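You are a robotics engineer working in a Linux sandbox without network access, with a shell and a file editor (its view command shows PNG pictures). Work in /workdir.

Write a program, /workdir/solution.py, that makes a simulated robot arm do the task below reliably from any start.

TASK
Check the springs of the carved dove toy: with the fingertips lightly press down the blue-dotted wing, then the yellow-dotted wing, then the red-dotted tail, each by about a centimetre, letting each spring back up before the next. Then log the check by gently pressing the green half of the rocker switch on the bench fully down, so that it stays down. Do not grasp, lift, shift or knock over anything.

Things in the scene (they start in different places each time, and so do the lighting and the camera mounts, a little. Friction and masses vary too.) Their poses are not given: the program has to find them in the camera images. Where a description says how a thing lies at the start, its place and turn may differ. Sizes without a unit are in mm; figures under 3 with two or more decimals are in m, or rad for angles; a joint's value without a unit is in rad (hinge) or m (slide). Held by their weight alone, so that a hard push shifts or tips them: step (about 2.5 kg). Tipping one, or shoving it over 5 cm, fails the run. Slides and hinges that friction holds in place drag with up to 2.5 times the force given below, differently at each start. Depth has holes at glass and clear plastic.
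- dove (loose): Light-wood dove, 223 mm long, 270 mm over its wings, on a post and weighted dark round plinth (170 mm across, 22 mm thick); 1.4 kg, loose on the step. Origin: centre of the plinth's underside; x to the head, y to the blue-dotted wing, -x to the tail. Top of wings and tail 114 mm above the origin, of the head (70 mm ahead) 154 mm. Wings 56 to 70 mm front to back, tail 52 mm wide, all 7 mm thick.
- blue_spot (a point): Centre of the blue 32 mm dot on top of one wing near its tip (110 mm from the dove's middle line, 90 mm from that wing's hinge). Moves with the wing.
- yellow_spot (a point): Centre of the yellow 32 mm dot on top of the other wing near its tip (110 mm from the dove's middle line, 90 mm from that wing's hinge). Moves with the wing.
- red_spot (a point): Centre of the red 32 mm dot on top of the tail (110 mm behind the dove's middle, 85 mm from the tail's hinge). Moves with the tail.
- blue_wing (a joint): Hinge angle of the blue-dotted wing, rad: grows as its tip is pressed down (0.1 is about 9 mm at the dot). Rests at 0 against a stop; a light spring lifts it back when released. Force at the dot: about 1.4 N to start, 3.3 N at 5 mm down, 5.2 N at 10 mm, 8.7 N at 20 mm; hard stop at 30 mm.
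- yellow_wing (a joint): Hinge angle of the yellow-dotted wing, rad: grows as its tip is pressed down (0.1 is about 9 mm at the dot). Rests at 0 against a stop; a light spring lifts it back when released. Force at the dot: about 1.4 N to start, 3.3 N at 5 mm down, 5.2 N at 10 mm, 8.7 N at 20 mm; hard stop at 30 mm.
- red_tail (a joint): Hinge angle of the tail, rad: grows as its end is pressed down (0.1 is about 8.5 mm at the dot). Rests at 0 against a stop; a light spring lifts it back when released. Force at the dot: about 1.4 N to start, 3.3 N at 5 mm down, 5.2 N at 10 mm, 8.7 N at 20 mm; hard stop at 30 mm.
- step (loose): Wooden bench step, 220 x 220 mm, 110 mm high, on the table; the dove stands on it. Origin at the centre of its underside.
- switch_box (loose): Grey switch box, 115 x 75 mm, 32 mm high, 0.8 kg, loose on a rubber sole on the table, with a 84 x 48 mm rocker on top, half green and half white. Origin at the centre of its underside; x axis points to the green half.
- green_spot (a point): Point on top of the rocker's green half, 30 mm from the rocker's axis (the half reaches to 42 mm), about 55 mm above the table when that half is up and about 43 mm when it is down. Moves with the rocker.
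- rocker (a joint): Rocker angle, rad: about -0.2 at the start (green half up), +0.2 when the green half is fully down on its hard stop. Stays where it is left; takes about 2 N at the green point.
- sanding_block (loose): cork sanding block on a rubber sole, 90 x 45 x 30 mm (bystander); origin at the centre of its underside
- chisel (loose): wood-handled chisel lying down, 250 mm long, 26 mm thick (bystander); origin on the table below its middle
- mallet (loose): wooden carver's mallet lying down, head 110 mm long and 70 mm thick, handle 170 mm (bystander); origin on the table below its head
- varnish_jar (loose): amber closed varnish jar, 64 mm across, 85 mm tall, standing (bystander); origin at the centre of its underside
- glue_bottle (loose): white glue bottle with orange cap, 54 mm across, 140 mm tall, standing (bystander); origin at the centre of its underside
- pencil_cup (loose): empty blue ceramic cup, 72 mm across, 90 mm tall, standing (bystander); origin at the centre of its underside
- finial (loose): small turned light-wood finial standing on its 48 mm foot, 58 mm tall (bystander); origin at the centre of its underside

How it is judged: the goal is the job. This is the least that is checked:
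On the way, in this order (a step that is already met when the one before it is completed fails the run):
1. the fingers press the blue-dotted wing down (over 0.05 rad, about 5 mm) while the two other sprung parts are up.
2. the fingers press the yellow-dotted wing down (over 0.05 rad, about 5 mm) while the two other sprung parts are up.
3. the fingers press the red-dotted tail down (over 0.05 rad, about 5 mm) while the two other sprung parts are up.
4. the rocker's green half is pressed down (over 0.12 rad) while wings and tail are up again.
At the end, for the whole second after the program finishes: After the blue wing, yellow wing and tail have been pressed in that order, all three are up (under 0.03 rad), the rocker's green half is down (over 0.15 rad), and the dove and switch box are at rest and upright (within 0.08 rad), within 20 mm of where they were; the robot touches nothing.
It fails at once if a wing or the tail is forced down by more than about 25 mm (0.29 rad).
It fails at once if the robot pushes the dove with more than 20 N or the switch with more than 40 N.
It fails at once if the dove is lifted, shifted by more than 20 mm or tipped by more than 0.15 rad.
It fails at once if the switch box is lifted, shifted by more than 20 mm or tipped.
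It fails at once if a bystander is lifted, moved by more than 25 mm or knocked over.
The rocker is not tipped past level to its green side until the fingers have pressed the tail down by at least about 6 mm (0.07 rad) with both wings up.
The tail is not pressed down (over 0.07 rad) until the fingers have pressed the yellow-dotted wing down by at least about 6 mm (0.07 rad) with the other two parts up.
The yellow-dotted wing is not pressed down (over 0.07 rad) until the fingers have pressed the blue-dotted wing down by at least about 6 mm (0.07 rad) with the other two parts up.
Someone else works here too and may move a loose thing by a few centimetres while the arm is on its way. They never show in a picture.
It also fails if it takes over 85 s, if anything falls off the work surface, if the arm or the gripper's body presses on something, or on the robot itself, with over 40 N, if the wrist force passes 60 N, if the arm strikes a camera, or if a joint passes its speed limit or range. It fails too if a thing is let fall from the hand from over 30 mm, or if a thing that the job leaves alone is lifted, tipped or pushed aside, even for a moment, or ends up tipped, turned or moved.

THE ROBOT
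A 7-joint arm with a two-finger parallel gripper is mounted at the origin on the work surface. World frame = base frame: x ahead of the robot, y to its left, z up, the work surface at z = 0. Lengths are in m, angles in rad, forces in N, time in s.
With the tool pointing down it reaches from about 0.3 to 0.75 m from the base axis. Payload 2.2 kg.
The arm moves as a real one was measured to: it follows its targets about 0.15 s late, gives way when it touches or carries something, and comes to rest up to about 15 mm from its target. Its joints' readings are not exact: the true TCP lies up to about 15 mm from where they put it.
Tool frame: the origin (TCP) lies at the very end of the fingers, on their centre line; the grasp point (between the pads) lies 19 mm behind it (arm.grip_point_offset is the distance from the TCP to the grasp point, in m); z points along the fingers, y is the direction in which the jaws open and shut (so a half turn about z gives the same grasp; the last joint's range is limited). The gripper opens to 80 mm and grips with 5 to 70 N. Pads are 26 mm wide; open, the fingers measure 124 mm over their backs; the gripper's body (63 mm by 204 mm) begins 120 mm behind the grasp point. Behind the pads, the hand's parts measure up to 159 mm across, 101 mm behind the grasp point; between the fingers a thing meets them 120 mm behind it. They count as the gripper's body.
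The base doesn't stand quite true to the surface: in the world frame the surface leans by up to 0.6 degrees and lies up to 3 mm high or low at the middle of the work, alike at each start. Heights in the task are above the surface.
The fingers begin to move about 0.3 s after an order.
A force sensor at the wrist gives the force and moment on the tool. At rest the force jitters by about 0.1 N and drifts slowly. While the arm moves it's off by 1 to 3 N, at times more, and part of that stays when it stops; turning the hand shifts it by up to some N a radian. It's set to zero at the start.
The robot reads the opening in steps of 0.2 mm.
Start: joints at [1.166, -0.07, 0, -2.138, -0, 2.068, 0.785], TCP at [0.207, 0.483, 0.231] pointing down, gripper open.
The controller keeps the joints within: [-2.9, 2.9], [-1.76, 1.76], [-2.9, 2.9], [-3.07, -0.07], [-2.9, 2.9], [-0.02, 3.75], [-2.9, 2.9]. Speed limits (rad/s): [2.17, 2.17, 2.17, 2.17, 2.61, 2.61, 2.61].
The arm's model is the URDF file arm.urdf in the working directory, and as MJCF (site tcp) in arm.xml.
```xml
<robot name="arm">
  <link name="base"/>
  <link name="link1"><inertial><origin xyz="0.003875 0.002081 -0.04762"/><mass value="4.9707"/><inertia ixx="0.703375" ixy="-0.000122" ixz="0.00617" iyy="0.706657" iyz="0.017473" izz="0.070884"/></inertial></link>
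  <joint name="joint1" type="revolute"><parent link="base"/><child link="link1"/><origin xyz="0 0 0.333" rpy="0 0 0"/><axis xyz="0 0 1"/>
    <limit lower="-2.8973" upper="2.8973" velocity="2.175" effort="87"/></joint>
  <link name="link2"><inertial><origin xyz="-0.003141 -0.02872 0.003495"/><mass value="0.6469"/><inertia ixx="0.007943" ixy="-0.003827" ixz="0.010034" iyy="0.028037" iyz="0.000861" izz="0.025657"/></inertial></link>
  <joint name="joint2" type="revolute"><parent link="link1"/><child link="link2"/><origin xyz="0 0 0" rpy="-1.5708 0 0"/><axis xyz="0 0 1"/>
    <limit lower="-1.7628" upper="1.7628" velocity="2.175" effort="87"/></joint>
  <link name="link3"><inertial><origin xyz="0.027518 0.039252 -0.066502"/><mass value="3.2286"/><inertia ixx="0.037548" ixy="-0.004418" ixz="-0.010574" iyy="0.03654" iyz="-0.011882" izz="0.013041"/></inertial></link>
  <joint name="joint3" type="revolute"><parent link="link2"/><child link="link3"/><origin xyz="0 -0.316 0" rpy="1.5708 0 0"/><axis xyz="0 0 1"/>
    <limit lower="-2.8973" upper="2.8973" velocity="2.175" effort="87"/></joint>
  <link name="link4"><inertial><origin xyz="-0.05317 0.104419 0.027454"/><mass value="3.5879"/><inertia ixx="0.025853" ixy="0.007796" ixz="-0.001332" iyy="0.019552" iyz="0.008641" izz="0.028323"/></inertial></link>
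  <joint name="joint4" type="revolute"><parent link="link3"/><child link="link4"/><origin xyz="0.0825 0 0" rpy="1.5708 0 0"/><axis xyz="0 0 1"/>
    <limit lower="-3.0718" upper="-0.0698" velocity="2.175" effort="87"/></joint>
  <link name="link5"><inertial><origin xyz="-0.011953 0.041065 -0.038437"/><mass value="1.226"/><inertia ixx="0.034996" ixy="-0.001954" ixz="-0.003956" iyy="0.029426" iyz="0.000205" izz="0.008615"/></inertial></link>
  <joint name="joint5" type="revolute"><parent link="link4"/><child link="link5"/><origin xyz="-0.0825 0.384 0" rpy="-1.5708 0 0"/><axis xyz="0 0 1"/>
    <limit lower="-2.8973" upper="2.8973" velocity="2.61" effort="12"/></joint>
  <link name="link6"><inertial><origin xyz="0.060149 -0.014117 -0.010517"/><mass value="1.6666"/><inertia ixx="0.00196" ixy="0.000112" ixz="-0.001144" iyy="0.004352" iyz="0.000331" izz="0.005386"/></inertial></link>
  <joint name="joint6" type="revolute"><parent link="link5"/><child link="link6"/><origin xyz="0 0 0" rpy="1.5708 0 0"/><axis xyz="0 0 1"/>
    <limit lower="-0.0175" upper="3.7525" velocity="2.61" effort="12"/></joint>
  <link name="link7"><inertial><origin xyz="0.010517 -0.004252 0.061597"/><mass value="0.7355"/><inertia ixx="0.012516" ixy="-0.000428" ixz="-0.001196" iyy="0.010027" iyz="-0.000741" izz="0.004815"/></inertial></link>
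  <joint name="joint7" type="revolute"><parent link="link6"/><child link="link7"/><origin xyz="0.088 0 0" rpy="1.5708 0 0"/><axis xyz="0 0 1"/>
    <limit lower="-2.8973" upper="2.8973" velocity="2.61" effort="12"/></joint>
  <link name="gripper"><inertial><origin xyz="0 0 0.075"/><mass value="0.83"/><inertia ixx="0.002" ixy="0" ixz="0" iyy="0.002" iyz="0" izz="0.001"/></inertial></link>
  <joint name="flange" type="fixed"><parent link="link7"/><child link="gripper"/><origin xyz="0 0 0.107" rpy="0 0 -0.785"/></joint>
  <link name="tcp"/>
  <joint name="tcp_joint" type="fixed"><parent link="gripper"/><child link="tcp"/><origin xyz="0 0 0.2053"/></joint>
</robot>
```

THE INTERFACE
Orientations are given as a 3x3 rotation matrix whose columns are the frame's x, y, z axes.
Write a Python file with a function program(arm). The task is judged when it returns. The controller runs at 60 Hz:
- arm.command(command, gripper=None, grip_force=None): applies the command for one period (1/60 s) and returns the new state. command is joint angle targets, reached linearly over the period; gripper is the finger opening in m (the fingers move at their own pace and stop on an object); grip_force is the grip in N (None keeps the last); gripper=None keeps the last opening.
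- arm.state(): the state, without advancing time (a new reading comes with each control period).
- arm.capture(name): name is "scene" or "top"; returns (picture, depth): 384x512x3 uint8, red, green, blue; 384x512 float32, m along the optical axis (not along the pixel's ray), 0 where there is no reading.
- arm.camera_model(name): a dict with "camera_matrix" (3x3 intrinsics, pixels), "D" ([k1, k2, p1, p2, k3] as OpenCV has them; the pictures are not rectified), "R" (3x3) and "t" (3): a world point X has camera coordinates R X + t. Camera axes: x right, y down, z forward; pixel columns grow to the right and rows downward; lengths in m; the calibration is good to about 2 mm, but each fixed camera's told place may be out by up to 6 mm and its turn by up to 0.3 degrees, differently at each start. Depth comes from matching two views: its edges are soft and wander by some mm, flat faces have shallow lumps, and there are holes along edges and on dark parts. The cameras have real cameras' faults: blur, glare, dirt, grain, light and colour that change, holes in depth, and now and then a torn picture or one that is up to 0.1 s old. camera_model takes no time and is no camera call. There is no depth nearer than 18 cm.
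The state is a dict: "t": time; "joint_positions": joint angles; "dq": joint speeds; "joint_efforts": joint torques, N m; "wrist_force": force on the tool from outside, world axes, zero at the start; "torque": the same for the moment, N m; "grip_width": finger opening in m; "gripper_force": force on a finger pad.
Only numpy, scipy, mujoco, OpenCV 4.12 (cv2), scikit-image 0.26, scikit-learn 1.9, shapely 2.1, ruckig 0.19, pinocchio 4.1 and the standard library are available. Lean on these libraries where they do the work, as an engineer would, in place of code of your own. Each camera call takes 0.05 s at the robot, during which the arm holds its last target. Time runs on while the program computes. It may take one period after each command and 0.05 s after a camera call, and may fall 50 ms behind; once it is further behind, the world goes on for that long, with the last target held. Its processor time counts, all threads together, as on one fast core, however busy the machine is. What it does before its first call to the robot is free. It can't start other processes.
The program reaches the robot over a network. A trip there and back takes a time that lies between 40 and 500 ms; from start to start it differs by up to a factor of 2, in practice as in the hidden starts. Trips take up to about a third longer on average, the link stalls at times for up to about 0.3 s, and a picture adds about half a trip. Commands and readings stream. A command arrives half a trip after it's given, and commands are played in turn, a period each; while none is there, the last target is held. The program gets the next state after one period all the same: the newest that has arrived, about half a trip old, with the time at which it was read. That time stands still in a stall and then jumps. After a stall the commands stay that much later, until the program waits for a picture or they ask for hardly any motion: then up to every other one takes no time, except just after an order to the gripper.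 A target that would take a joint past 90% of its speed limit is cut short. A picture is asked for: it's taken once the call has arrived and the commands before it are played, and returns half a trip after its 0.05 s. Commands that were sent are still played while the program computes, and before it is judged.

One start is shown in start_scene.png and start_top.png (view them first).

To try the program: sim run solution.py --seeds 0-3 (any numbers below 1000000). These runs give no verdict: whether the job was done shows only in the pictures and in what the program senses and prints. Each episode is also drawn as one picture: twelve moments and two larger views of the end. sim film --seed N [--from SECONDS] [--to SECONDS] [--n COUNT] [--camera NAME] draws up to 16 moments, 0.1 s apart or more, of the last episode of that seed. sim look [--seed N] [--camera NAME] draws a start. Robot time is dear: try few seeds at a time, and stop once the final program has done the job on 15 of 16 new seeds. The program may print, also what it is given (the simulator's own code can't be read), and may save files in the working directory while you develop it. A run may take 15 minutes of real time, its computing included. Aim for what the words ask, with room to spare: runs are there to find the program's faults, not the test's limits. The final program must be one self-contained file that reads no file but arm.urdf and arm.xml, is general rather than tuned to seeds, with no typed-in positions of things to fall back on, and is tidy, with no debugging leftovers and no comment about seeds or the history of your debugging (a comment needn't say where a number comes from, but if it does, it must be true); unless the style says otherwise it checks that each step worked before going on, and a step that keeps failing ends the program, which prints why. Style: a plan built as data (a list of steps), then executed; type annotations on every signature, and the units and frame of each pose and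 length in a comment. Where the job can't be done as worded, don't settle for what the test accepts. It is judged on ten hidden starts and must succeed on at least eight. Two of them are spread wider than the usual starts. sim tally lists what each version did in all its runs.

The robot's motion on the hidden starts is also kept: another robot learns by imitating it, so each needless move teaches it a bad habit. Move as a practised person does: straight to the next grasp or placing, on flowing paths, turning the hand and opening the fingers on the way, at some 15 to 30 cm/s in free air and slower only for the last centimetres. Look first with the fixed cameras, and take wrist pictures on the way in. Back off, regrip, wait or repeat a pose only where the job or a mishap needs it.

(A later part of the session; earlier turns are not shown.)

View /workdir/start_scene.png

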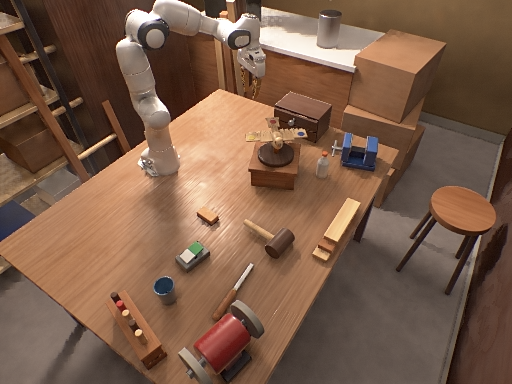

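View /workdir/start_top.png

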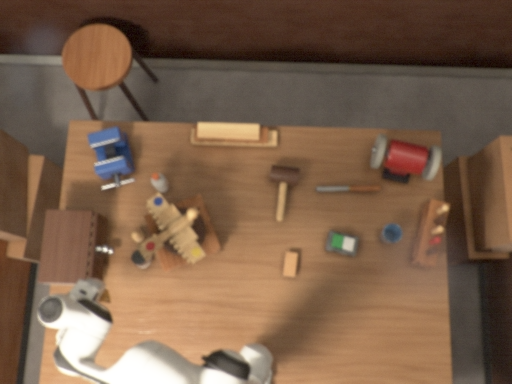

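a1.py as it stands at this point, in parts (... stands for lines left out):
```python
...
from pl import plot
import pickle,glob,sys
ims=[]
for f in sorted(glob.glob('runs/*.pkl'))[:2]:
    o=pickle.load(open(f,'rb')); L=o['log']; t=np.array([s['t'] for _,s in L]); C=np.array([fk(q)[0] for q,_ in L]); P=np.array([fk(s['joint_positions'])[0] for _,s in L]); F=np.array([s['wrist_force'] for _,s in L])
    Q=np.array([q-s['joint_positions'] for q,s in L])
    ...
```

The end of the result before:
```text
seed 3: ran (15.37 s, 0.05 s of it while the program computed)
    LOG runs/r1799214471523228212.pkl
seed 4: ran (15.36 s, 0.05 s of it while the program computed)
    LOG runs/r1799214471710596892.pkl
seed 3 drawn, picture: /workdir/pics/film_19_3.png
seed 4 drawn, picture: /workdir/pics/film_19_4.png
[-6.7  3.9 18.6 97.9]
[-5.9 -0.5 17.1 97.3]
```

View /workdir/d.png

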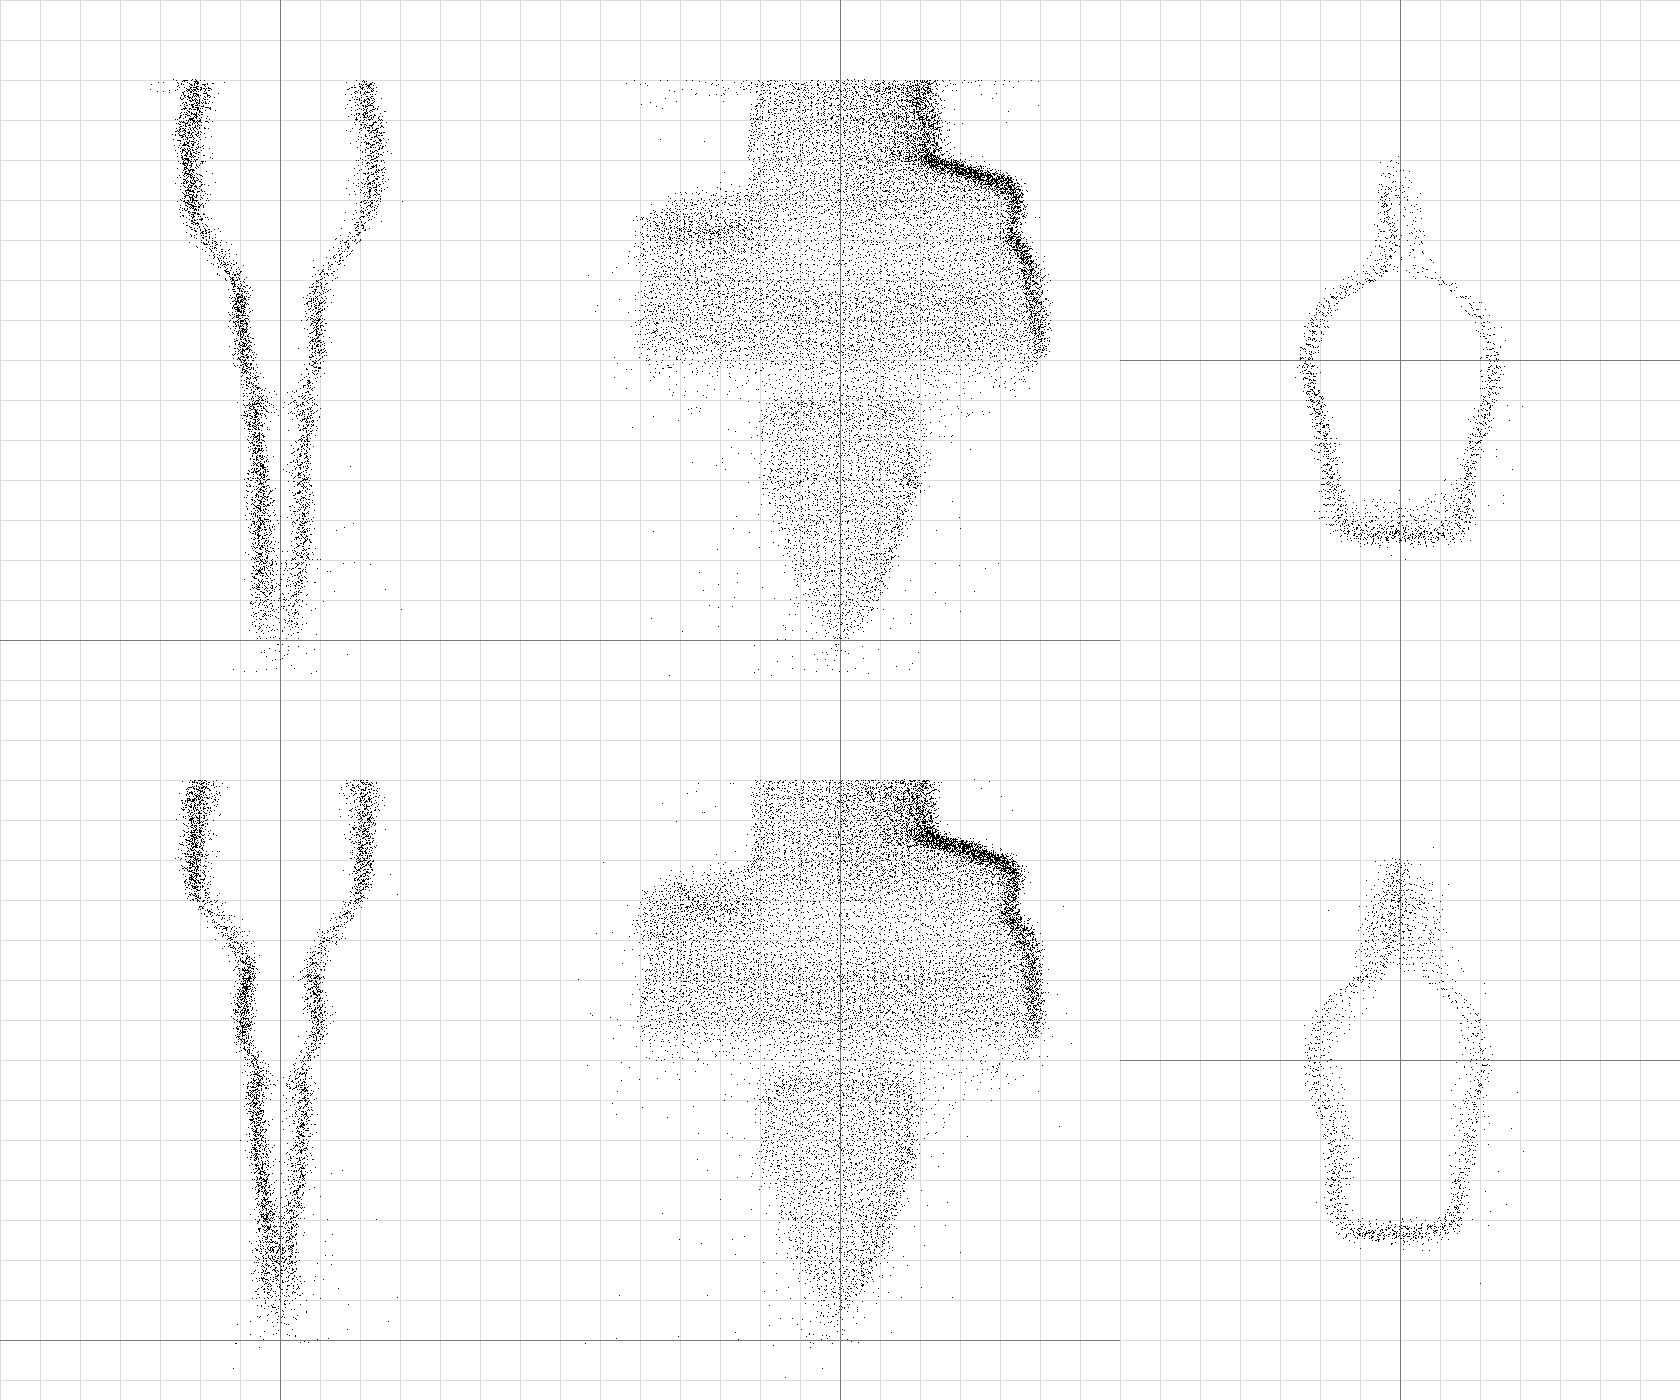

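```bash
cd /workdir; cat > solution.py <<'E'
"""Press the dove's blue wing, yellow wing and tail, then the green half of the rocker switch.

The fixed cameras find the dove (by its outline in depth) and the switch (by its colours).
Over each of them the scene camera sees the thing and the hand in one picture, which cancels
the errors of the camera's mount and of the joint readings. The presses go by touch.

Lengths are in m, angles in rad, forces in N and times in s. Frames:
  world   the base frame, with the TCP where the joint readings put it
  seen    the base frame as a camera gives it; the scene camera unless a View is at hand
  tool    origin at the fingertips, z along the fingers, y the way the jaws open
  dove    origin under the dove's middle, x to the head, y to the blue-dotted wing
  switch  origin under the rocker's axis, x to the green half
A thing's pose is (x, y, yaw) in the seen frame. A height is measured from the table's surface.
"""
from __future__ import annotations

from dataclasses import dataclass
from itertools import product
from typing import Any, Callable

import cv2
import mujoco
import numpy as np
import ruckig
import shapely
from scipy import ndimage
from scipy.optimize import least_squares, minimize
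from scipy.spatial.transform import Rotation

Array = np.ndarray
UP = np.array([0.0, 0.0, 1.0])

# The things.
WING_HEIGHT = 0.224        # m, top of the wings and tail, the step included
HEAD_HEIGHT = 0.264        # m, top of the dove's head, the step included
DOVE_RADIUS = 0.155        # m, from the dove's middle to its farthest corner
SPRING_PRELOAD = 1.4       # N at a dot
SPRING_RATE = 380.0        # N/m at a dot
ROCKER_HEIGHT = 0.049      # m, top of the rocker over its axis
ROCKER_SWING = 0.2         # rad, to either side of level; positive is green down

# Seeing.
WORK_CENTRE = np.array([0.5, 0.0])  # m, seen: the middle of the area that is searched
WORK_HALF = np.array([0.35, 0.6])   # m, half of that area's size
MIN_DOVE_MATCH = 0.45      # a perfect match is 1
MIN_SWITCH_MATCH = 0.7     # a perfect match is 1
SAME_PLACE = 0.008         # m, two sightings this close agree
MIN_OBSTACLE_HEIGHT = 0.075  # m, lower things pass under the taper of the fingers

# Moving.
PERIOD = 1 / 60            # s
TRAVEL_LIMITS = (0.28, 0.7, 4.0)  # m/s, m/s^2, m/s^3 along a path in free air
TURN_SPEED = 0.8           # rad/s, mean turning speed of the hand at most
CREEP_SPEED = 0.028        # m/s, down onto a part
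RELEASE_SPEED = 0.05       # m/s, up off a part
BLEND = 0.10               # m, horizontal length of a path's rounded corners
UPRIGHT_REACH = 0.68       # m from the base axis; beyond it the fingers lean outward
WRIST_LENGTH = 0.31        # m, from the TCP to the wrist
ROOM = 0.035               # m, clearance wanted around the hand
GRIP_FORCE = 15.0          # N, holds the fingers shut
BUMP_FORCE = 15.0          # N, in free air this is a collision

# Pressing.
SPRING_TRAVEL = 0.0085     # m pressed when the target stops; the lagging arm adds about 2 mm
SPRING_MIN_FORCE = 3.2     # N, a real press of that depth takes more
SPRING_MAX_FORCE = 8.5     # N, a spring pressed that deep takes less
ROCKER_STOP_FORCE = 9.5    # N, above the rocker's drag: it is on its stop
ROCKER_DOWN = 0.1          # rad, least seen angle that counts as down
ATTEMPTS = 3


class StepFailed(Exception):
    """A step did not do what it should; the message says why."""


def heading(yaw: float) -> Array:
    """Axes (columns) of a level frame turned by yaw, rad, about the vertical."""
    c, s = np.cos(yaw), np.sin(yaw)
    return np.array([[c, -s, 0.0], [s, c, 0.0], [0.0, 0.0, 1.0]])


def square_grid(cells: int, cell: float) -> tuple[Array, Array]:
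    """x and y, m from its centre, of the cells of a square grid; cell is their size, m."""
    line = (np.arange(cells) - (cells - 1) / 2) * cell
    x, y = np.meshgrid(line, line)
    return x, y


# ---------------------------------------------------------------------------------- models

def dove_template(cells: int, cell: float) -> Array:
    """Weights on a square grid (cell in m, dove frame): positive on the dove, negative around."""
    outline = shapely.union_all([              # m, dove frame, measured in the top camera
        shapely.box(-0.040, -0.136, 0.022, 0.136),    # wing tips
        shapely.box(-0.046, -0.075, 0.035, 0.075),    # wing roots
        shapely.box(-0.150, -0.027, -0.072, 0.027),   # tail
        shapely.box(-0.080, -0.016, 0.080, 0.016)])   # body
    x, y = square_grid(cells, cell)
    inside = np.where(shapely.contains_xy(outline, x, y), 1, -1)
    inset = inside * shapely.distance(outline.boundary, shapely.points(x, y))  # m
    weights = np.clip(inset / 0.005, -1, 1) * (inset > -0.02)
    weights[(np.hypot(x - 0.06, y) < 0.065) & (weights < 0)] = 0  # the raised head may cover this
    return (weights / np.abs(weights).sum()).astype(np.float32)


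def rocker_template(cells: int, cell: float) -> Array:
    """Green half, white half and the area compared, on a square grid (cell in m, switch frame)."""
    x, y = square_grid(cells, cell)
    across = np.clip((0.024 - np.abs(y)) / 0.006 + 0.5, 0, 1)
    halves = [across * np.clip((0.021 - np.abs(x - middle)) / 0.006 + 0.5, 0, 1)
              for middle in (0.021, -0.021)]
    return np.dstack(halves + [(np.abs(x) < 0.054) & (np.abs(y) < 0.036)])


class HandShape:
    """Distance field of the shut hand, from its cross-sections as the scene camera shows them."""

    # Rows: distance behind the fingertips, half size in x, least y, greatest y; mm, tool frame.
    SLABS = (
        ((0, 8, -3, 3), (20, 9, -19, 19), (50, 11, -31, 31), (80, 12, -39, 39), (136, 13, -39, 39)),
        ((134, 17, -100, 101), (180, 20, -100, 97), (200, 22, -98, 88), (210, 12, -92, 87)),
        ((185, 22, 0, 87), (210, 35, 0, 87), (229, 35, 0, 86), (240, 35, 0, 45)))
    # Rows: distance behind the fingertips, radius; mm.
    FLANGE = ((180, 19), (215, 45), (260, 45), (280, 42), (320, 42))
    CORNER = np.array([-0.10, -0.16, -0.31])  # m, tool frame: the field spans CORNER to FAR_CORNER
    FAR_CORNER = np.array([0.10, 0.16, 0.06])
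    CELL = 0.002                              # m

    def __init__(self) -> None:
        x, y, z = np.meshgrid(*(1000 * np.arange(low + self.CELL / 2, high, self.CELL) for low, high
                                in zip(self.CORNER, self.FAR_CORNER)), indexing="ij", sparse=True)
        solid = np.hypot(x, y) < np.interp(-z, *np.transpose(self.FLANGE), left=0)
        for slab in self.SLABS:
            behind, *sizes = np.transpose(slab)
            half, least, most = (np.interp(-z, behind, size, left=0, right=0) for size in sizes)
            solid |= (np.abs(x) < half) & (y > least) & (y < most)
        self.field = self.CELL * np.where(solid, 0.5 - ndimage.distance_transform_edt(solid),
                                          ndimage.distance_transform_edt(~solid) - 0.5)

    def distance(self, points: Array) -> Array:
        """Distance, m, from the hand's surface (negative inside) of points, m, tool frame."""
        index = (points - self.CORNER) / self.CELL - 0.5
        return ndimage.map_coordinates(self.field, index.T, order=1, mode="nearest")


COARSE_CELL, FINE_CELL, ROCKER_CELL = 0.008, 0.004, 0.003  # m
DOVE_COARSE = dove_template(44, COARSE_CELL)
DOVE_FINE = dove_template(88, FINE_CELL)
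ROCKER = rocker_template(40, ROCKER_CELL)
HAND = HandShape()


# ---------------------------------------------------------------------------------- seeing

class Camera:
    """A fixed camera and the rays of its pixels."""

    def __init__(self, arm: Any, name: str) -> None:
        self.arm, self.name = arm, name
        model = arm.camera_model(name)
        self.matrix, self.distortion = model["camera_matrix"], model["D"]
        self.rotation, self.shift = model["R"], model["t"]       # seen frame to camera frame; m
        self.origin = (-self.rotation.T @ self.shift).astype(np.float32)  # m, seen frame
        pixels = np.dstack(np.meshgrid(np.arange(512.0), np.arange(384.0))).reshape(-1, 1, 2)
        flat = cv2.undistortPoints(pixels, self.matrix, self.distortion).reshape(384, 512, 2)
        self.rays = (np.dstack([flat, np.ones((384, 512))]) @ self.rotation).astype(np.float32)

    def capture(self) -> View:
        return View(self, *self.arm.capture(self.name))


class View:
    """One picture, with its depth as points in that camera's seen frame."""

    def __init__(self, camera: Camera, picture: Array, depth: Array) -> None:
        self.camera = camera
        self.picture = picture.astype(np.float32)
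        self.valid = depth > 0
        self.points = camera.rays * depth[..., None] + camera.origin  # m, seen frame
        self.table = self._fit_table()  # z = a x + b y + c, m, seen frame
        self.height = self.points[..., 2] - self.table_z(self.points[..., :2])  # m

    def _fit_table(self) -> Array:
        points = self.points[::2, ::2][self.valid[::2, ::2]]
        points = points[(np.abs(points[:, :2] - WORK_CENTRE) < WORK_HALF).all(axis=1)]
        terms = np.column_stack([points[:, :2], np.ones(len(points))])
        plane = np.zeros(3)
        for tolerance in (0.035, 0.018, 0.012):  # m
            near = np.abs(points[:, 2] - terms @ plane) < tolerance
            plane = np.linalg.lstsq(terms[near], points[near, 2], rcond=None)[0]
        return plane

    def table_z(self, xy: Array) -> Array:
        """The table's z at xy; m, seen frame."""
        return xy @ self.table[:2] + self.table[2]

    def rectify(self, image: Array, pose: Array, height: float, cells: int, cell: float,
                pitch: float = 0.0) -> Array:
        """Resample image on a square grid (cell in m) centred at height, m, over pose.

        Columns run along the pose's x axis, which dips by pitch, rad; rows run along its y axis.
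        """
        forward, left, _ = heading(pose[2]).T
        column, row = cell * (forward * np.cos(pitch) - UP * np.sin(pitch)), cell * left
        centre = np.append(pose[:2], self.table_z(pose[:2]) + height)  # m, seen frame
        camera = self.camera
        to_camera = camera.rotation @ np.column_stack(
            [column, row, centre - (column + row) * (cells - 1) / 2 - camera.origin])
        maps = cv2.initUndistortRectifyMap(camera.matrix, camera.distortion, np.linalg.inv(to_camera),
                                           np.eye(3), (cells, cells), cv2.CV_32FC1)
        return cv2.remap(image, *maps, cv2.INTER_LINEAR)


def refine(match: Callable[[Array], float], pose: Array, turn: float) -> tuple[float, Array]:
    """The best match near pose and its pose; turn, rad, is the size of the first step in yaw."""
    scale = np.array([0.005, 0.005, turn])
    simplex = np.vstack([np.zeros(3), np.eye(3)])
    best = minimize(lambda step: -match(pose + step * scale), np.zeros(3), method="Nelder-Mead",
                    options={"initial_simplex": simplex, "xatol": 0.05, "fatol": 1e-3})
    return -best.fun, pose + best.x * scale


def find_dove(view: View) -> Array | None:
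    """The dove's pose, from which rays end at the level of its wings and which pass below it."""
    ends = view.valid & (np.abs(view.height - WING_HEIGHT) < 0.025)
    passes = view.valid & (view.height < WING_HEIGHT - 0.04)
    evidence = ends.astype(np.float32) - passes

    def search(yaw: float) -> tuple[float, Array]:
        plan = view.rectify(evidence, np.append(WORK_CENTRE, yaw), WING_HEIGHT, 192, COARSE_CELL)
        scores = cv2.matchTemplate(plan, DOVE_COARSE, cv2.TM_CCORR)
        _, score, _, cell = cv2.minMaxLoc(scores)
        shift = (np.array(cell) - (len(scores) - 1) / 2) * COARSE_CELL  # m, turned by yaw
        return score, np.append(WORK_CENTRE + heading(yaw)[:2, :2] @ shift, yaw)

    def match(pose: Array) -> float:
        plan = view.rectify(evidence, pose, WING_HEIGHT, len(DOVE_FINE), FINE_CELL)
        return float((plan * DOVE_FINE).sum())

    _, guess = max(map(search, np.linspace(-np.pi, np.pi, 36, endpoint=False)), key=lambda s: s[0])
    score, pose = refine(match, guess, 0.05)
    return pose if score > MIN_DOVE_MATCH else None


def rocker_colours(view: View) -> Array:
    """Per pixel: greenness, whiteness, and 1 where nothing higher than the switch is in the way."""
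    red, green, blue = cv2.split(view.picture)
    high = (view.valid & (view.height > 0.09)).astype(np.uint8)
    return np.dstack([green - (red + blue) / 2, blue, 1 - cv2.dilate(high, np.ones((5, 5)))])


def rocker_match(view: View, colours: Array, pose: Array, angle: float) -> float:
    """Correlation of the picture with a rocker at pose, tipped by angle, rad."""
    patch = view.rectify(colours, pose, ROCKER_HEIGHT, len(ROCKER), ROCKER_CELL, angle)
    shown = (ROCKER[..., 2] * patch[..., 2]) > 0.5
    if shown.sum() < 0.6 * ROCKER[..., 2].sum():
        return 0.0
    seen, model = patch[shown][:, :2], ROCKER[shown][:, :2]
    seen, model = seen - seen.mean(axis=0), model - model.mean(axis=0)
    spread = np.linalg.norm(seen, axis=0) * np.linalg.norm(model, axis=0) + 1e-9
    return float(np.mean((seen * model).sum(axis=0) / spread))


def find_switch(view: View) -> Array | None:
    """The switch's pose: the best green and white pair among the greenest low patches."""
    colours = rocker_colours(view)
    red, green, blue = cv2.split(view.picture)
    greenest = np.where(colours[..., 2] > 0, green - np.maximum(red, blue), -50).astype(np.float32)
    x, y = square_grid(200, 0.006)
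    plan = view.rectify(greenest, np.append(WORK_CENTRE, 0.0), ROCKER_HEIGHT, len(x), 0.006)
    plan = np.where(np.abs(x) < WORK_HALF[0], cv2.GaussianBlur(plan, (0, 0), 2), -np.inf)

    def match(pose: Array) -> float:
        return rocker_match(view, colours, pose, -ROCKER_SWING)

    for _ in range(3):
        peak = np.unravel_index(plan.argmax(), plan.shape)
        patch = WORK_CENTRE + [x[peak], y[peak]]  # m, seen frame
        guesses = [np.append(patch - 0.021 * heading(yaw)[:2, 0], yaw)
                   for yaw in np.linspace(-np.pi, np.pi, 24, endpoint=False)]
        score, pose = refine(match, max(guesses, key=match), 0.1)
        if score > MIN_SWITCH_MATCH:
            return pose
        plan[np.hypot(x - x[peak], y - y[peak]) < 0.05] = -np.inf
    return None


def rocker_angle(view: View, pose: Array) -> float | None:
    """The angle, rad, of the rocker of a switch at pose; None if it is not seen there."""
    colours = rocker_colours(view)
    score, angle = max((rocker_match(view, colours, pose, angle), angle)
                       for angle in np.linspace(-0.3, 0.3, 31))
    return angle if score > MIN_SWITCH_MATCH else None


def find_hand(view: View, tip: Array, axes: Array) -> Array | None:
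    """Seen minus world position, m, of the hand whose TCP (m, world) and axes are given."""
    around = view.valid & (np.abs(view.points[..., :2] - tip[:2]) < 0.2).all(axis=2)
    points = (view.points[around & (view.points[..., 2] > tip[2])] - tip) @ axes  # m, tool frame
    points = points[(points[:, 2] > -0.27) & (points[:, 2] < -0.02)]
    shift = np.zeros(3)  # m, tool frame
    for reach, noise in ((0.04, 0.008), (0.015, 0.003)):  # m
        near = points[HAND.distance(points - shift) < reach]
        if len(near) < 200:
            return None
        shift = least_squares(lambda s: HAND.distance(near - s), shift, loss="cauchy", f_scale=noise,
                              x_scale=0.01, ftol=1e-4, max_nfev=25).x
    misfit = np.median(np.abs(HAND.distance(near - shift)))  # m
    return axes @ shift if misfit < 0.005 and np.linalg.norm(shift) < 0.045 else None


def find_obstacles(view: View, tip: Array, axes: Array) -> Array:
    """Points (m, seen frame) of the tall things on the table; tip (m, seen) and axes: the hand's."""
    tall = view.valid & (view.height > MIN_OBSTACLE_HEIGHT)
    tall &= (np.abs(view.points[..., :2] - WORK_CENTRE) < WORK_HALF + 0.1).all(axis=2)
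    robot = tall & (view.height > HEAD_HEIGHT + 0.02)
    robot[tall] |= HAND.distance((view.points[tall] - tip) @ axes) < 0.015
    things = tall & (cv2.dilate(robot.astype(np.uint8), np.ones((9, 9))) == 0)
    return view.points[cv2.medianBlur(things.astype(np.uint8), 3).astype(bool) & things]


# ---------------------------------------------------------------------------------- moving

class Robot:
    """Moves the shut fingertips along paths in the world frame and records what they feel."""

    FREE_JOINTS = [0, 1, 3, 4, 5, 6]  # joint 3 stays as it is, which keeps the elbow up
    JOINT_MARGIN = 0.05               # rad

    def __init__(self, arm: Any) -> None:
        self.model = mujoco.MjModel.from_xml_path("arm.xml")
        self.data = mujoco.MjData(self.model)
        self.arm = arm
        self.time = -1.0                             # s, of the newest reading
        self.felt: list[tuple[float, float]] = []    # per reading: TCP z (m, world), upward force (N)
        state = arm.state()
        self._read(state)
        self.joints = np.array(state["joint_positions"])     # rad, as commanded
        self.goal, self.goal_axes = self.tip, self.axes      # commanded TCP (m, world) and its axes
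        self.speed = 0.0                                     # m/s, commanded, along the path

    def _forward(self, joints: Array) -> tuple[Array, Array]:
        """The TCP (m, world) and the tool's axes at joints, rad."""
        self.data.qpos[:] = joints
        mujoco.mj_kinematics(self.model, self.data)
        site = self.data.site("tcp")
        return site.xpos.copy(), site.xmat.reshape(3, 3).copy()

    def _inverse(self, tip: Array, axes: Array) -> Array:
        """Joints, rad, next to the commanded ones that give tip (m, world) and axes."""
        joints, jacobian = self.joints.copy(), np.zeros((6, 7))
        for _ in range(3):
            at, turned = self._forward(joints)
            mujoco.mj_comPos(self.model, self.data)
            mujoco.mj_jacSite(self.model, self.data, jacobian[:3], jacobian[3:],
                              self.model.site("tcp").id)
            error = np.append(tip - at, Rotation.from_matrix(axes @ turned.T).as_rotvec())
            joints[self.FREE_JOINTS] += np.linalg.solve(jacobian[:, self.FREE_JOINTS], error)
        low, high = self.model.jnt_range.T
        margin = min((joints - low).min(), (high - joints).min())
        if margin < self.JOINT_MARGIN or np.abs(joints - self.joints).max() > 2.0 * PERIOD:
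            raise StepFailed("the place is out of the arm's reach")
        return joints

    def _read(self, state: dict[str, Any]) -> None:
        self.tip, self.axes = self._forward(state["joint_positions"])  # m, world
        self.force = np.array(state["wrist_force"])                    # N, world axes
        if state["t"] > self.time:
            self.time = state["t"]
            self.felt.append((self.tip[2], self.force[2]))

    def refresh(self) -> None:
        self._read(self.arm.state())

    def command(self, tip: Array, axes: Array) -> None:
        """Aim for tip (m, world) and axes for one period."""
        self.joints = self._inverse(tip, axes)
        self.goal, self.goal_axes = tip, axes
        self._read(self.arm.command(self.joints, gripper=0.0, grip_force=GRIP_FORCE))

    def hold(self, duration: float) -> None:
        """Keep the target for duration, s."""
        self.speed = 0.0
        for _ in range(round(duration / PERIOD)):
            self.command(self.goal, self.goal_axes)

    def follow(self, path: Array, axes: Array, end_speed: float = 0.0) -> None:
        """Follow path (points, m, world) in free air, turning to axes; arrive at end_speed, m/s."""
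        along = np.append(0.0, np.cumsum(np.linalg.norm(np.diff(path, axis=0), axis=1)))  # m
        start_axes, start_force = self.goal_axes, self.force
        turn = Rotation.from_matrix(axes @ start_axes.T).as_rotvec()  # rad, world axes
        request, timing = ruckig.InputParameter(1), ruckig.Trajectory(1)
        request.current_velocity, request.target_velocity = [self.speed], [end_speed]
        request.target_position = [along[-1]]
        request.max_velocity, request.max_acceleration, request.max_jerk = ([x] for x in TRAVEL_LIMITS)
        request.minimum_duration = max(np.linalg.norm(turn) / TURN_SPEED, PERIOD)
        ruckig.Ruckig(1).calculate(request, timing)
        self.speed = 0.0
        for share in np.linspace(0, 1, int(np.ceil(timing.duration / PERIOD)) + 1)[1:]:
            done = timing.at_time(share * timing.duration)[0][0]  # m
            turned = Rotation.from_rotvec(turn * share**2 * (3 - 2 * share)).as_matrix()
            self.command(np.array([np.interp(done, along, x) for x in path.T]), turned @ start_axes)
            if np.linalg.norm(self.force - start_force) > BUMP_FORCE:
                raise StepFailed("the hand bumped into something")
        self.speed = end_speed

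    def creep(self, spot: Array, floor: float, max_lead: float, done: Callable[[], bool]) -> bool:
        """Sink onto spot (m, world) until done; False if the TCP gets to z = floor, m, first.

        The target slows as it gets max_lead, m, ahead of the TCP. That bounds the force, and the
        overshoot when the link stalls.
        """
        self.speed = 0.0
        while not done():
            if self.tip[2] < floor or self.goal[2] < floor - 2 * max_lead:
                return False
            velocity = -CREEP_SPEED * UP  # m/s
            if self.goal[2] > spot[2] - 0.004:  # not yet touching: work off the sideways error
                velocity[:2] = np.clip(2.5 * (spot - self.tip)[:2], -0.02, 0.02)
            if self.goal[2] < spot[2] + 0.004:
                velocity[2] *= np.clip((max_lead - (self.tip[2] - self.goal[2])) / 0.005, 0.2, 1.0)
            self.command(self.goal + velocity * PERIOD, self.goal_axes)
        return True

    def release(self, level: float) -> None:
        """Rise gently until the TCP is above z = level (m, world), and keep rising."""
        while self.tip[2] < level and self.goal[2] < level + 0.025:
            self.speed = min(self.speed + 0.4 * PERIOD, RELEASE_SPEED)
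            self.command(self.goal + self.speed * PERIOD * UP, self.goal_axes)


def arch(start: Array, end: Array, top: float, end_blend: float = BLEND) -> Array:
    """Path from start up to z = top, across and down to end, its corners rounded; m, world.

    end_blend, m, is the horizontal length of the last corner.
    """
    over_start, over_end = np.append(start[:2], top), np.append(end[:2], top)
    span = np.linalg.norm(over_end - over_start) + 1e-9
    across = (over_end - over_start) / span
    s = np.linspace(0, 1, 60)[:, None]
    corners = ((start, over_start, over_start + min(BLEND, span / 2) * across),
               (over_end - min(end_blend, span / 2) * across, over_end, end))
    return np.vstack([(1 - s)**2 * a + 2 * s * (1 - s) * b + s**2 * c for a, b, c in corners])


def hand_axes(tip: Array, yaw: float, tilt: float = 0.0) -> Array:
    """Tool axes, fingers down, for tip (m, world); yaw about the vertical, tilt about tool y, rad."""
    radius = np.hypot(tip[0], tip[1])
    lean = max(radius - UPRIGHT_REACH, 0.0) / WRIST_LENGTH
    outward = Rotation.from_rotvec(lean * np.cross(tip, UP) / radius)
    return (outward * Rotation.from_euler("ZYX", [yaw, tilt, np.pi])).as_matrix()


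# ---------------------------------------------------------------------------------- feeling

@dataclass(frozen=True)
class Touch:
    """What the wrist force says about a press on a sprung part."""
    level: float    # m, world z of the TCP at first touch
    zero: float     # N, upward force read in free air
    travel: float   # m, pressed so far
    force: float    # N, pressing now


def feel_spring(felt: list[tuple[float, float]]) -> Touch:
    """Fit a preloaded spring to readings of (TCP z, m, world; upward force, N) on the way down."""
    z, force = np.transpose(felt)
    levels = z.min() + np.arange(0.0, 0.02, 0.0004)  # m, world
    travel = np.maximum(levels[:, None] - z, 0.0)
    spring = SPRING_PRELOAD * np.minimum(travel / 0.001, 1.0) + SPRING_RATE * travel
    shape, rise = spring - spring.mean(axis=1, keepdims=True), force - force.mean()
    gain = np.clip(shape @ rise / ((shape**2).sum(axis=1) + 1e-9), 0.7, 2.5)  # grows near the hinge
    best = np.argmin(((rise - gain[:, None] * shape)**2).sum(axis=1))
    zero = force.mean() - gain[best] * spring[best].mean()
    return Touch(levels[best], zero, levels[best] - z[-1], force[-4:].mean() - zero)


# ---------------------------------------------------------------------------------- the job

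@dataclass(frozen=True)
class Thing:
    name: str
    find: Callable[[View], Array | None]  # gives its pose
    height: float                         # m, of the surface that is pressed
    look_gap: float                       # m, from that surface up to the fingertips during a look


@dataclass(frozen=True)
class Spot:
    thing: Thing
    xy: tuple[float, float]               # m, in the thing's frame


DOVE = Thing("dove", find_dove, WING_HEIGHT, 0.06)
SWITCH = Thing("switch", find_switch, ROCKER_HEIGHT + 0.008, 0.10)
BLUE_DOT = Spot(DOVE, (-0.005, 0.110))    # the wings reach farther behind their dots than ahead
YELLOW_DOT = Spot(DOVE, (-0.005, -0.110))
RED_DOT = Spot(DOVE, (-0.112, 0.0))
GREEN_HALF = Spot(SWITCH, (0.030, 0.0))


class Job:
    """What is known about the bench, and the actions that the plan is made of."""

    def __init__(self, arm: Any) -> None:
        self.robot = Robot(arm)
        self.scene, self.top = Camera(arm, "scene"), Camera(arm, "top")
        self.poses: dict[Thing, Array] = {}
        self.table = np.zeros(3)             # z = a x + b y + c, m, seen frame
        self.offset = np.zeros(3)            # m, seen minus world position of the hand
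        self.obstacles = np.empty((0, 3))    # m, seen frame
        self.touched = False                 # whether touch has set the offset's z since the last look
        self.yaw = np.arctan2(self.robot.axes[1, 0], self.robot.axes[0, 0])  # rad, of tool x, world
        self.tilt = 0.0                      # rad, about tool y

    def place(self, spot: Spot) -> Array:
        """Where the TCP touches spot; m, world."""
        pose = self.poses[spot.thing]
        xy = pose[:2] + heading(pose[2])[:2, :2] @ spot.xy
        return np.append(xy, self.table @ np.append(xy, 1.0) + spot.thing.height) - self.offset

    def survey(self) -> None:
        """Find both things; the top camera stands in for the scene camera where that fails."""
        scene, top = self.scene.capture(), self.top.capture()
        sightings = {thing: (thing.find(scene), thing.find(top)) for thing in (DOVE, SWITCH)}
        gaps = [a[:2] - b[:2] for a, b in sightings.values() if a is not None and b is not None]
        gap = np.mean(gaps, axis=0) if gaps else np.zeros(2)  # m, scene minus top camera
        for thing, (in_scene, in_top) in sightings.items():
            if in_scene is None and in_top is None:
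                raise StepFailed(f"neither camera shows the {thing.name}")
            self.poses[thing] = in_scene if in_scene is not None else in_top + np.append(gap, 0.0)
        self.table = scene.table
        self.offset = scene.table_z(self.poses[DOVE][:2]) * UP
        top_shift = np.append(gap, scene.table_z(WORK_CENTRE) - top.table_z(WORK_CENTRE))
        hand = self.robot.tip, self.robot.axes
        self.obstacles = np.vstack([find_obstacles(scene, *hand), find_obstacles(top, *hand) + top_shift])

    def look(self, thing: Thing) -> None:
        """See thing and the hand together; if it has moved, look until two sightings agree."""
        robot = self.robot
        robot.hold(0.1)
        self.touched = False
        for _ in range(ATTEMPTS):
            view = self.scene.capture()
            robot.refresh()
            offset, pose = find_hand(view, robot.tip, robot.axes), thing.find(view)
            if offset is not None:
                self.offset, self.table = offset, view.table
                self.obstacles = np.vstack(
                    [self.obstacles, find_obstacles(view, robot.tip + offset, robot.axes)])
            if pose is not None:
                moved = np.linalg.norm((pose - self.poses[thing])[:2])  # m
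                self.poses[thing] = pose
                if offset is not None and moved < SAME_PLACE:
                    return
        print(f"no two clear sightings of the {thing.name} and the hand: going by the latest one")

    def orient(self, spot: Spot) -> Array:
        """Tool axes for spot: the least turn of the hand that leaves room all the way down."""
        tip = self.place(spot)
        if spot.thing is SWITCH:
            points = self.obstacles - self.offset - tip  # m, from the spot, world axes
            points = points[np.hypot(points[:, 0], points[:, 1]) < 0.2]
            swept = np.vstack([points - rise * UP for rise in np.arange(-0.018, 0.2, 0.05)])

            def room(yaw: float, tilt: float) -> float:
                gaps = HAND.distance(swept @ hand_axes(tip, yaw, tilt))  # m
                return np.partition(np.append(gaps, [ROOM] * 5), 4)[4]  # four may be stray points

            bearing = np.arctan2(tip[1], tip[0])
            options = sorted(product(self.yaw + np.linspace(-1.5, 1.5, 13), (0.0, -0.2, 0.2)),
                             key=lambda o: abs(o[0] - self.yaw) + 8 * abs(o[1] - self.tilt))
            best = -np.inf
            for yaw, tilt in options:
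                if best < ROOM and -1.8 < yaw - bearing < 3.4:  # within the last joint's range
                    best, self.yaw, self.tilt = max((best, self.yaw, self.tilt),
                                                    (room(yaw, tilt), yaw, tilt), key=lambda o: o[0])
            if best < 0.003:
                raise StepFailed("there is no room for the hand at the switch")
        return hand_axes(tip, self.yaw, self.tilt)

    def hover(self, spot: Spot) -> None:
        """Travel over the dove's head to above spot, and look."""
        robot = self.robot
        end = self.place(spot) + spot.thing.look_gap * UP
        margin = 0.025 if self.touched else 0.045  # m
        top = self.place(Spot(DOVE, (0.0, 0.0)))[2] + HEAD_HEIGHT - WING_HEIGHT + margin
        blend = BLEND
        if spot.thing is SWITCH:  # beside the dove, come down steeply
            beside = np.linalg.norm((end + self.offset - self.poses[DOVE])[:2]) - DOVE_RADIUS
            blend = np.clip(2 * (beside - 0.05), 0.03, 0.25)
        robot.follow(arch(robot.goal, end, top, blend), self.orient(spot))
        self.look(spot.thing)

    def descend(self, spot: Spot) -> Array:
        """Go to just above spot, arriving at creeping speed; gives the spot, m, world."""
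        robot = self.robot
        axes, tip = self.orient(spot), self.place(spot)
        end = tip + (0.013 if self.touched else 0.018) * UP
        top = max(robot.goal[2], tip[2] + HEAD_HEIGHT - WING_HEIGHT + 0.015)
        robot.follow(arch(robot.goal, end, top, 0.06), axes, CREEP_SPEED)
        return tip

    def press_spring(self, spot: Spot) -> None:
        """Press spot down by about a centimetre and feel it follow the fingers back up."""
        robot = self.robot
        tip = self.descend(spot)
        start = len(robot.felt) - 5

        def pressed() -> bool:
            now = feel_spring(robot.felt[start:])
            return now.force > SPRING_MAX_FORCE or (
                now.travel > SPRING_TRAVEL and now.force > SPRING_MIN_FORCE)

        if not robot.creep(tip, tip[2] - 0.022, 0.013, pressed):
            raise StepFailed("the fingers met no spring there")
        touch = feel_spring(robot.felt[start:])
        if touch.travel < 0.007:
            raise StepFailed("the fingers met something stiffer than the spring")
        robot.hold(0.15)
        bottom = len(robot.felt)
        robot.release(touch.level)
        z, force = np.transpose(robot.felt[bottom - 1:])
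        nearly_up = (z > touch.level - 0.006) & (z < touch.level - 0.001)
        if nearly_up.any() and force[nearly_up].max() - touch.zero < 0.7 * SPRING_PRELOAD:
            raise StepFailed("the part did not spring back")
        self.offset = self.offset + (tip[2] - touch.level) * UP
        self.touched = True
        print(f"  pressed {1000 * (touch.level - z.min()):.1f} mm"
              f" with {force.max() - touch.zero:.1f} N, and it came back up")

    def press_rocker(self, spot: Spot) -> None:
        """Press spot onto its stop, lift off, and see that it stays down."""
        robot = self.robot
        zero = robot.force[2]  # N
        tip = self.descend(spot)

        def stopped() -> bool:
            return np.mean(robot.felt[-3:], axis=0)[1] - zero > ROCKER_STOP_FORCE

        if not robot.creep(tip, tip[2] - 0.032, 0.017, stopped):
            raise StepFailed("the fingers did not meet the rocker's stop")
        robot.hold(0.15)
        self.lift(spot.thing)
        for _ in range(2):
            angle = rocker_angle(self.scene.capture(), self.poses[SWITCH])
            if angle is not None and angle > ROCKER_DOWN:
                print(f"  the rocker stays at {angle:+.2f} rad")
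                return
        raise StepFailed("the green half is not seen to be down")

    def lift(self, thing: Thing) -> None:
        """Rise straight up to the level from which thing is looked at."""
        robot = self.robot
        level = self.place(Spot(thing, (0.0, 0.0)))[2] + thing.look_gap  # m, world
        if robot.goal[2] < level - 0.005:
            robot.follow(np.array([robot.goal, np.append(robot.goal[:2], level)]), robot.goal_axes)


@dataclass(frozen=True)
class Step:
    name: str
    action: Callable[..., None]  # a method of Job
    spot: Spot | None = None


PLAN = [
    Step("find the dove and the switch", Job.survey),
    Step("go over the blue dot", Job.hover, BLUE_DOT),
    Step("press the blue-dotted wing", Job.press_spring, BLUE_DOT),
    Step("press the yellow-dotted wing", Job.press_spring, YELLOW_DOT),
    Step("press the red-dotted tail", Job.press_spring, RED_DOT),
    Step("go over the switch", Job.hover, GREEN_HALF),
    Step("press the green half down", Job.press_rocker, GREEN_HALF),
]


def execute(job: Job, step: Step) -> bool:
    """Do one step; after a failure, lift off, look again and retry. False if it keeps failing."""
    for attempt in range(ATTEMPTS):
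        try:
            if step.spot is None:
                step.action(job)
                return True
            if attempt > 0:
                job.look(step.spot.thing)
            step.action(job, step.spot)
            return True
        except StepFailed as failure:
            print(f"  attempt {attempt + 1} failed: {failure}")
            if step.spot is not None:
                job.lift(step.spot.thing)
    return False


def program(arm: Any) -> None:
    cv2.setNumThreads(1)
    job = Job(arm)
    for step in PLAN:
        print(step.name)
        if not execute(job, step):
            print(f"stopped: could not {step.name} in {ATTEMPTS} attempts")
            return
    print("done")
E
cat > t2.py <<'E'
import solution as S, numpy as np, pickle, glob, time,sys
np.set_printoptions(precision=1,suppress=True,linewidth=200)
class A:
    def __init__(s,m): s.m=m
    def camera_model(s,n): return s.m[n]
    def state(s): return dict(t=0,joint_positions=np.zeros(7),wrist_force=np.zeros(3))
_r=S.refine
def rf(*a):
    r=_r(*a); rf.s=r[0]; return r
S.refine=rf
if __name__=='__main__':
  for f in sorted(glob.glob('runs/*.pkl'))[:5]:
    o=pickle.load(open(f,'rb')); a=A(o['m']); cam=S.Camera(a,'scene'); R=S.Robot(a); g0=None; print(f)
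    for n,(im,d),b,s,i in o['pics']:
        if n!='scene': continue
        t0=time.time(); v=S.View(cam,im,d); t1=time.time(); p,X=R._forward(s['joint_positions']); h=S.find_hand(v,p,X); t2=time.time(); dv=S.find_dove(v); s1=rf.s; t3=time.time(); g=S.find_switch(v); t4=time.time()
        if g0 is None:g0=g
        ob=S.find_obstacles(v,p+(0 if h is None else h),X); t5=time.time()
        print((p*1e3).round(0),None if h is None else h*1e3,'tz',(v.table_z(p[:2])*1e3).round(1),None if dv is None else dv*1e3,round(s1,2),None if g is None else g*1e3,round(rf.s,2),round(S.rocker_angle(v,g0) or 9,2),len(ob))
    print(np.diff([t0,t1,t2,t3,t4,t5])*1e3)
E
python t2.py
```

```text
runs/r1799214253706652731.pkl
[206. 482. 230.] [-4.8 -2.8  8.3] tz 3.9 [ 484.4  221.5 -564.9] 0.73 [ 409.8 -242.5 2558.4] 0.96 -0.18 8473
[535. 327. 303.] [-4.2  1.9  0.8] tz 2.5 [ 483.   223.3 -562.1] 0.73 [ 409.7 -242.5 2565.7] 0.96 -0.18 8092
[529. 324. 222.] [-4.2  2.6  2.5] tz 2.6 [ 486.8  220.1 -582.2] 0.68 [ 409.7 -242.5 2565.7] 0.96 -0.18 7612
[417. 139. 303.] [-2.7 -0.   2.4] tz 0.3 [ 486.9  223.7 -561.2] 0.73 [ 409.8 -242.6 2562. ] 0.96 -0.18 8412
[414. 139. 215.] [-2.4 -1.4  0.3] tz -0.2 [ 492.4  220.4 -541.7] 0.67 [ 410.  -242.6 2561.4] 0.96 -0.18 8393
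[388. 286. 302.] [-3.4 -1.7  2.3] tz 2.3 [ 483.6  220.7 -576. ] 0.75 [ 409.7 -242.5 2565.7] 0.96 -0.18 8521
[384. 283. 217.] [-4.5 -1.6  3. ] tz 1.8 [ 484.6  218.  -569.7] 0.7 [ 409.8 -242.6 2561.3] 0.96 -0.18 8449
[ 378. -216.  125.] [-2.9  3.5  3.5] tz -4.3 [ 484.3  220.2 -585.3] 0.73 [ 410.2 -242.7 2563.7] 0.95 -0.18 8198
[ 376. -215.   38.] [-4.5  3.6  2.7] tz -4.5 [ 484.6  222.4 -551.9] 0.74 [ 410.2 -242.5 2609.2] 0.81 0.14 8171
[ 384. -219.  124.] [-3.2  4.   2.9] tz -4.6 [ 486.4  222.5 -544.6] 0.73 [ 409.9 -242.3 2611.5] 0.82 0.14 8233
[ 7.3 13.6 36.8 24.4 10.4]
runs/r1799214255021284490.pkl
[206. 482. 230.] [-5.2  0.1  6.5] tz 8.8 [  574.4   134.4 -2845.5] 0.8 [ 522.3 -276.7  297.6] 0.96 -0.14 8397
[614.  30. 303.] [-3.8  6.1  4.7] tz 2.3 [  577.1   134.8 -2869.1] 0.65 [ 522.2 -276.6  294.2] 0.96 -0.14 7460
[608.  30. 219.] [-3.9  6.7  3.8] tz 2.5 None 0.41 [ 522.1 -276.7  290.6] 0.96 -0.14 7031
[552. 241. 302.] [-4.8  4.3  5.3] tz 5.3 [  574.7   132.8 -2831.2] 0.8 [ 522.4 -277.   300.8] 0.96 -0.16 7876
[544. 237. 214.] [-5.1  4.6  4.4] tz 5.4 [  575.5   133.  -2832.9] 0.77 [ 522.1 -277.2  302.9] 0.96 -0.16 7754
[682. 164. 303.] [-4.7  6.8  4.5] tz 3.9 [  575.1   132.5 -2860.2] 0.8 [ 522.3 -276.6  298.4] 0.96 -0.14 7575
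[678. 163. 221.] [-4.8  4.4  4.4] tz 4.2 [  575.4   129.3 -2871.1] 0.75 [ 522.3 -276.5  297. ] 0.96 -0.14 7132
[ 551. -267.  124.] [-4.4  7.4  3.1] tz -2.1 [  576.7   133.1 -2876. ] 0.8 [ 522.3 -276.6  294.9] 0.96 -0.14 8276
[ 551. -266.   42.] [-4.3  6.9  3.5] tz -2.3 [  575.    134.7 -2873.3] 0.81 [ 526.  -278.2   44.1] 0.88 0.18 8354
[ 557. -268.  125.] [-5.2  7.4  3. ] tz -2.3 [  576.1   135.  -2860.8] 0.8 [ 523.3 -276.2  102.5] 0.86 0.18 8355
[ 6.2 14.4 26.7 17.7 10. ]
runs/r1799214255064828835.pkl
[206. 482. 230.] [-9.4  5.5 12.7] tz 11.2 [  503.7   114.7 -1837.6] 0.75 [ 605.6 -275.3  666.1] 0.95 -0.18 8081
[617.  89. 303.] [-4.6  7.1  7.3] tz 2.6 [  504.2   114.7 -1836.6] 0.67 [ 605.  -274.8  664.7] 0.95 -0.16 7051
[611.  88. 220.] [-6.5  6.8  8.5] tz 2.8 [ 511.1  123.4 1299.9] 0.59 [ 605.4 -275.5  665.8] 0.96 -0.16 7018
[403. 145. 303.] [-9.1  6.2  9.9] tz 5.0 [  503.5   114.9 -1844.1] 0.77 [ 604.9 -274.7  671.3] 0.95 -0.18 8057
[401. 144. 210.] [-11.4   4.2  10.7] tz 5.2 [  506.2   110.8 -1781.2] 0.75 [ 605.  -274.5  667.8] 0.94 -0.16 7927
[541. 219. 302.] [-7.5  6.  10.8] tz 5.3 [  504.    116.2 -1837.5] 0.78 [ 605.4 -275.6  667.2] 0.95 -0.18 7765
[533. 216. 219.] [-8.5  4.8  9.6] tz 5.4 [  506.7   113.8 -1850.6] 0.73 [ 605.4 -275.5  672.5] 0.96 -0.2 7478
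[ 629. -256.  124.] [-7.9  6.3  6.4] tz -2.3 [  505.4   117.9 -1871.2] 0.64 [ 605.4 -275.1  665.4] 0.96 -0.18 7324
[ 629. -254.   42.] [-7.6  7.3  5.5] tz -2.0 [  505.2   114.8 -1854.8] 0.75 [ 605.6 -275.5  511.2] 0.88 0.18 7460
[ 635. -257.  124.] [-7.9  6.5  6.5] tz -2.3 [  505.7   119.9 -1882.8] 0.65 [ 605.5 -274.4  489.5] 0.89 0.18 7254
[ 7.7 15.9 35.5 19.2  9.6]
runs/r1799214471523228212.pkl
[206. 482. 230.] [-8.5 -3.8 -3.6] tz -0.2 [  513.9    51.2 -2403.6] 0.81 [ 576.5 -370.3 2423.7] 0.95 -0.12 8244
[476.   2. 338.] [-6.1  3.6 -1.1] tz -4.4 [  513.6    52.7 -2403.3] 0.8 [ 576.7 -370.3 2429.1] 0.95 -0.12 8215
[476.   1. 338.] [-7.   3.9 -1.5] tz -4.6 [  513.8    53.1 -2396.4] 0.79 [ 576.5 -370.3 2428.1] 0.95 -0.12 8303
[476.   1. 338.] [-5.1  5.3 -1.3] tz -4.5 [  515.3    50.9 -2397.3] 0.82 [ 576.7 -370.5 2426.8] 0.95 -0.14 8210
[476.   1. 338.] [-5.1  4.1 -1.8] tz -4.7 [  514.1    51.1 -2402. ] 0.83 [ 576.5 -370.3 2426.6] 0.95 -0.12 8213
[476.   1. 338.] [-5.5  3.4 -1.2] tz -4.9 [  512.4    53.6 -2400.9] 0.81 [ 576.6 -370.3 2425. ] 0.95 -0.12 8203
[476.   1. 338.] [-5.4  3.   0.3] tz -4.7 [  515.1    51.1 -2401.6] 0.81 [ 576.5 -370.3 2430.6] 0.95 -0.12 8132
[476.   1. 338.] [-5.2  2.2 -0.3] tz -4.6 [  514.4    51.4 -2401.3] 0.81 [ 576.7 -370.4 2427.4] 0.95 -0.12 8138
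[476.   1. 338.] [-5.2  2.7 -0.7] tz -4.6 [  514.9    52.6 -2410.7] 0.81 [ 576.6 -370.4 2429.5] 0.95 -0.12 8226
[476.   1. 338.] [-6.3  4.8 -0.8] tz -4.6 [  515.2    52.8 -2411.4] 0.81 [ 576.7 -370.3 2429.1] 0.95 -0.12 8104
[476.   1. 338.] [-6.   3.8 -0. ] tz -4.3 [  514.5    50.5 -2404.2] 0.81 [ 576.8 -370.5 2428.6] 0.95 -0.12 8186
[476.   1. 338.] [-5.7  4.8 -1.9] tz -4.7 [  513.9    51.5 -2417.4] 0.81 [ 576.5 -370.2 2435.1] 0.95 -0.12 8195
[ 6.8 17.3 27.9 18.5 10.2]
runs/r1799214471710596892.pkl
[206. 482. 230.] [-7.3 -5.2 10.5] tz 13.6 [  519.6    60.4 -2289.5] 0.81 [  514.4  -226.3 -2911.1] 0.96 -0.18 8539
[476.   2. 338.] [-7.6  1.7  9.4] tz 8.0 [  518.8    60.9 -2311.9] 0.81 [  514.4  -226.2 -2914.6] 0.96 -0.16 8575
[476.   1. 338.] [-7.3  1.2 10.9] tz 8.0 [  520.2    60.6 -2297.2] 0.8 [  514.4  -226.4 -2913.1] 0.96 -0.18 8514
[476.   1. 338.] [-8.3  0.1 11.6] tz 7.4 [  519.6    61.9 -2309.2] 0.81 [  514.3  -226.3 -2916.9] 0.96 -0.18 8669
[476.   1. 338.] [-5.8  1.1 10.4] tz 7.6 [  519.7    61.7 -2303.2] 0.82 [  514.4  -226.3 -2913.1] 0.96 -0.18 8463
[476.   1. 338.] [-5.5  0.8 11. ] tz 7.9 [  519.6    61.2 -2303.7] 0.83 [  514.5  -226.5 -2911.3] 0.96 -0.18 8517
[476.   1. 338.] [-5.6 -0.5  8.9] tz 7.8 [  519.1    61.4 -2304.1] 0.83 [  514.5  -226.5 -2911.3] 0.96 -0.18 8640
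[476.   1. 338.] [-6.1 -1.1  9.6] tz 7.4 [  518.8    60.5 -2306.8] 0.82 [  514.3  -226.2 -2914. ] 0.96 -0.18 8677
[476.   1. 338.] [-7.1  1.4 10.4] tz 8.0 [  520.1    59.5 -2299.4] 0.79 [  514.5  -226.2 -2913.7] 0.96 -0.18 8646
[476.   1. 338.] [-6.2  1.5 10.7] tz 7.8 [  519.6    60.3 -2288.2] 0.8 [  514.5  -226.3 -2905.4] 0.96 -0.16 8567
[476.   1. 338.] [-6.9  1.9 10.8] tz 7.8 [  519.4    61.5 -2314.9] 0.8 [  514.4  -226.2 -2913.8] 0.96 -0.18 8511
[476.   1. 338.] [-6.6  1.3 11.1] tz 7.7 [  519.2    61.4 -2302.7] 0.81 [  514.3  -226.3 -2912.1] 0.96 -0.18 8572
[ 6.  19.3 27.2 19.6 10.8]
```

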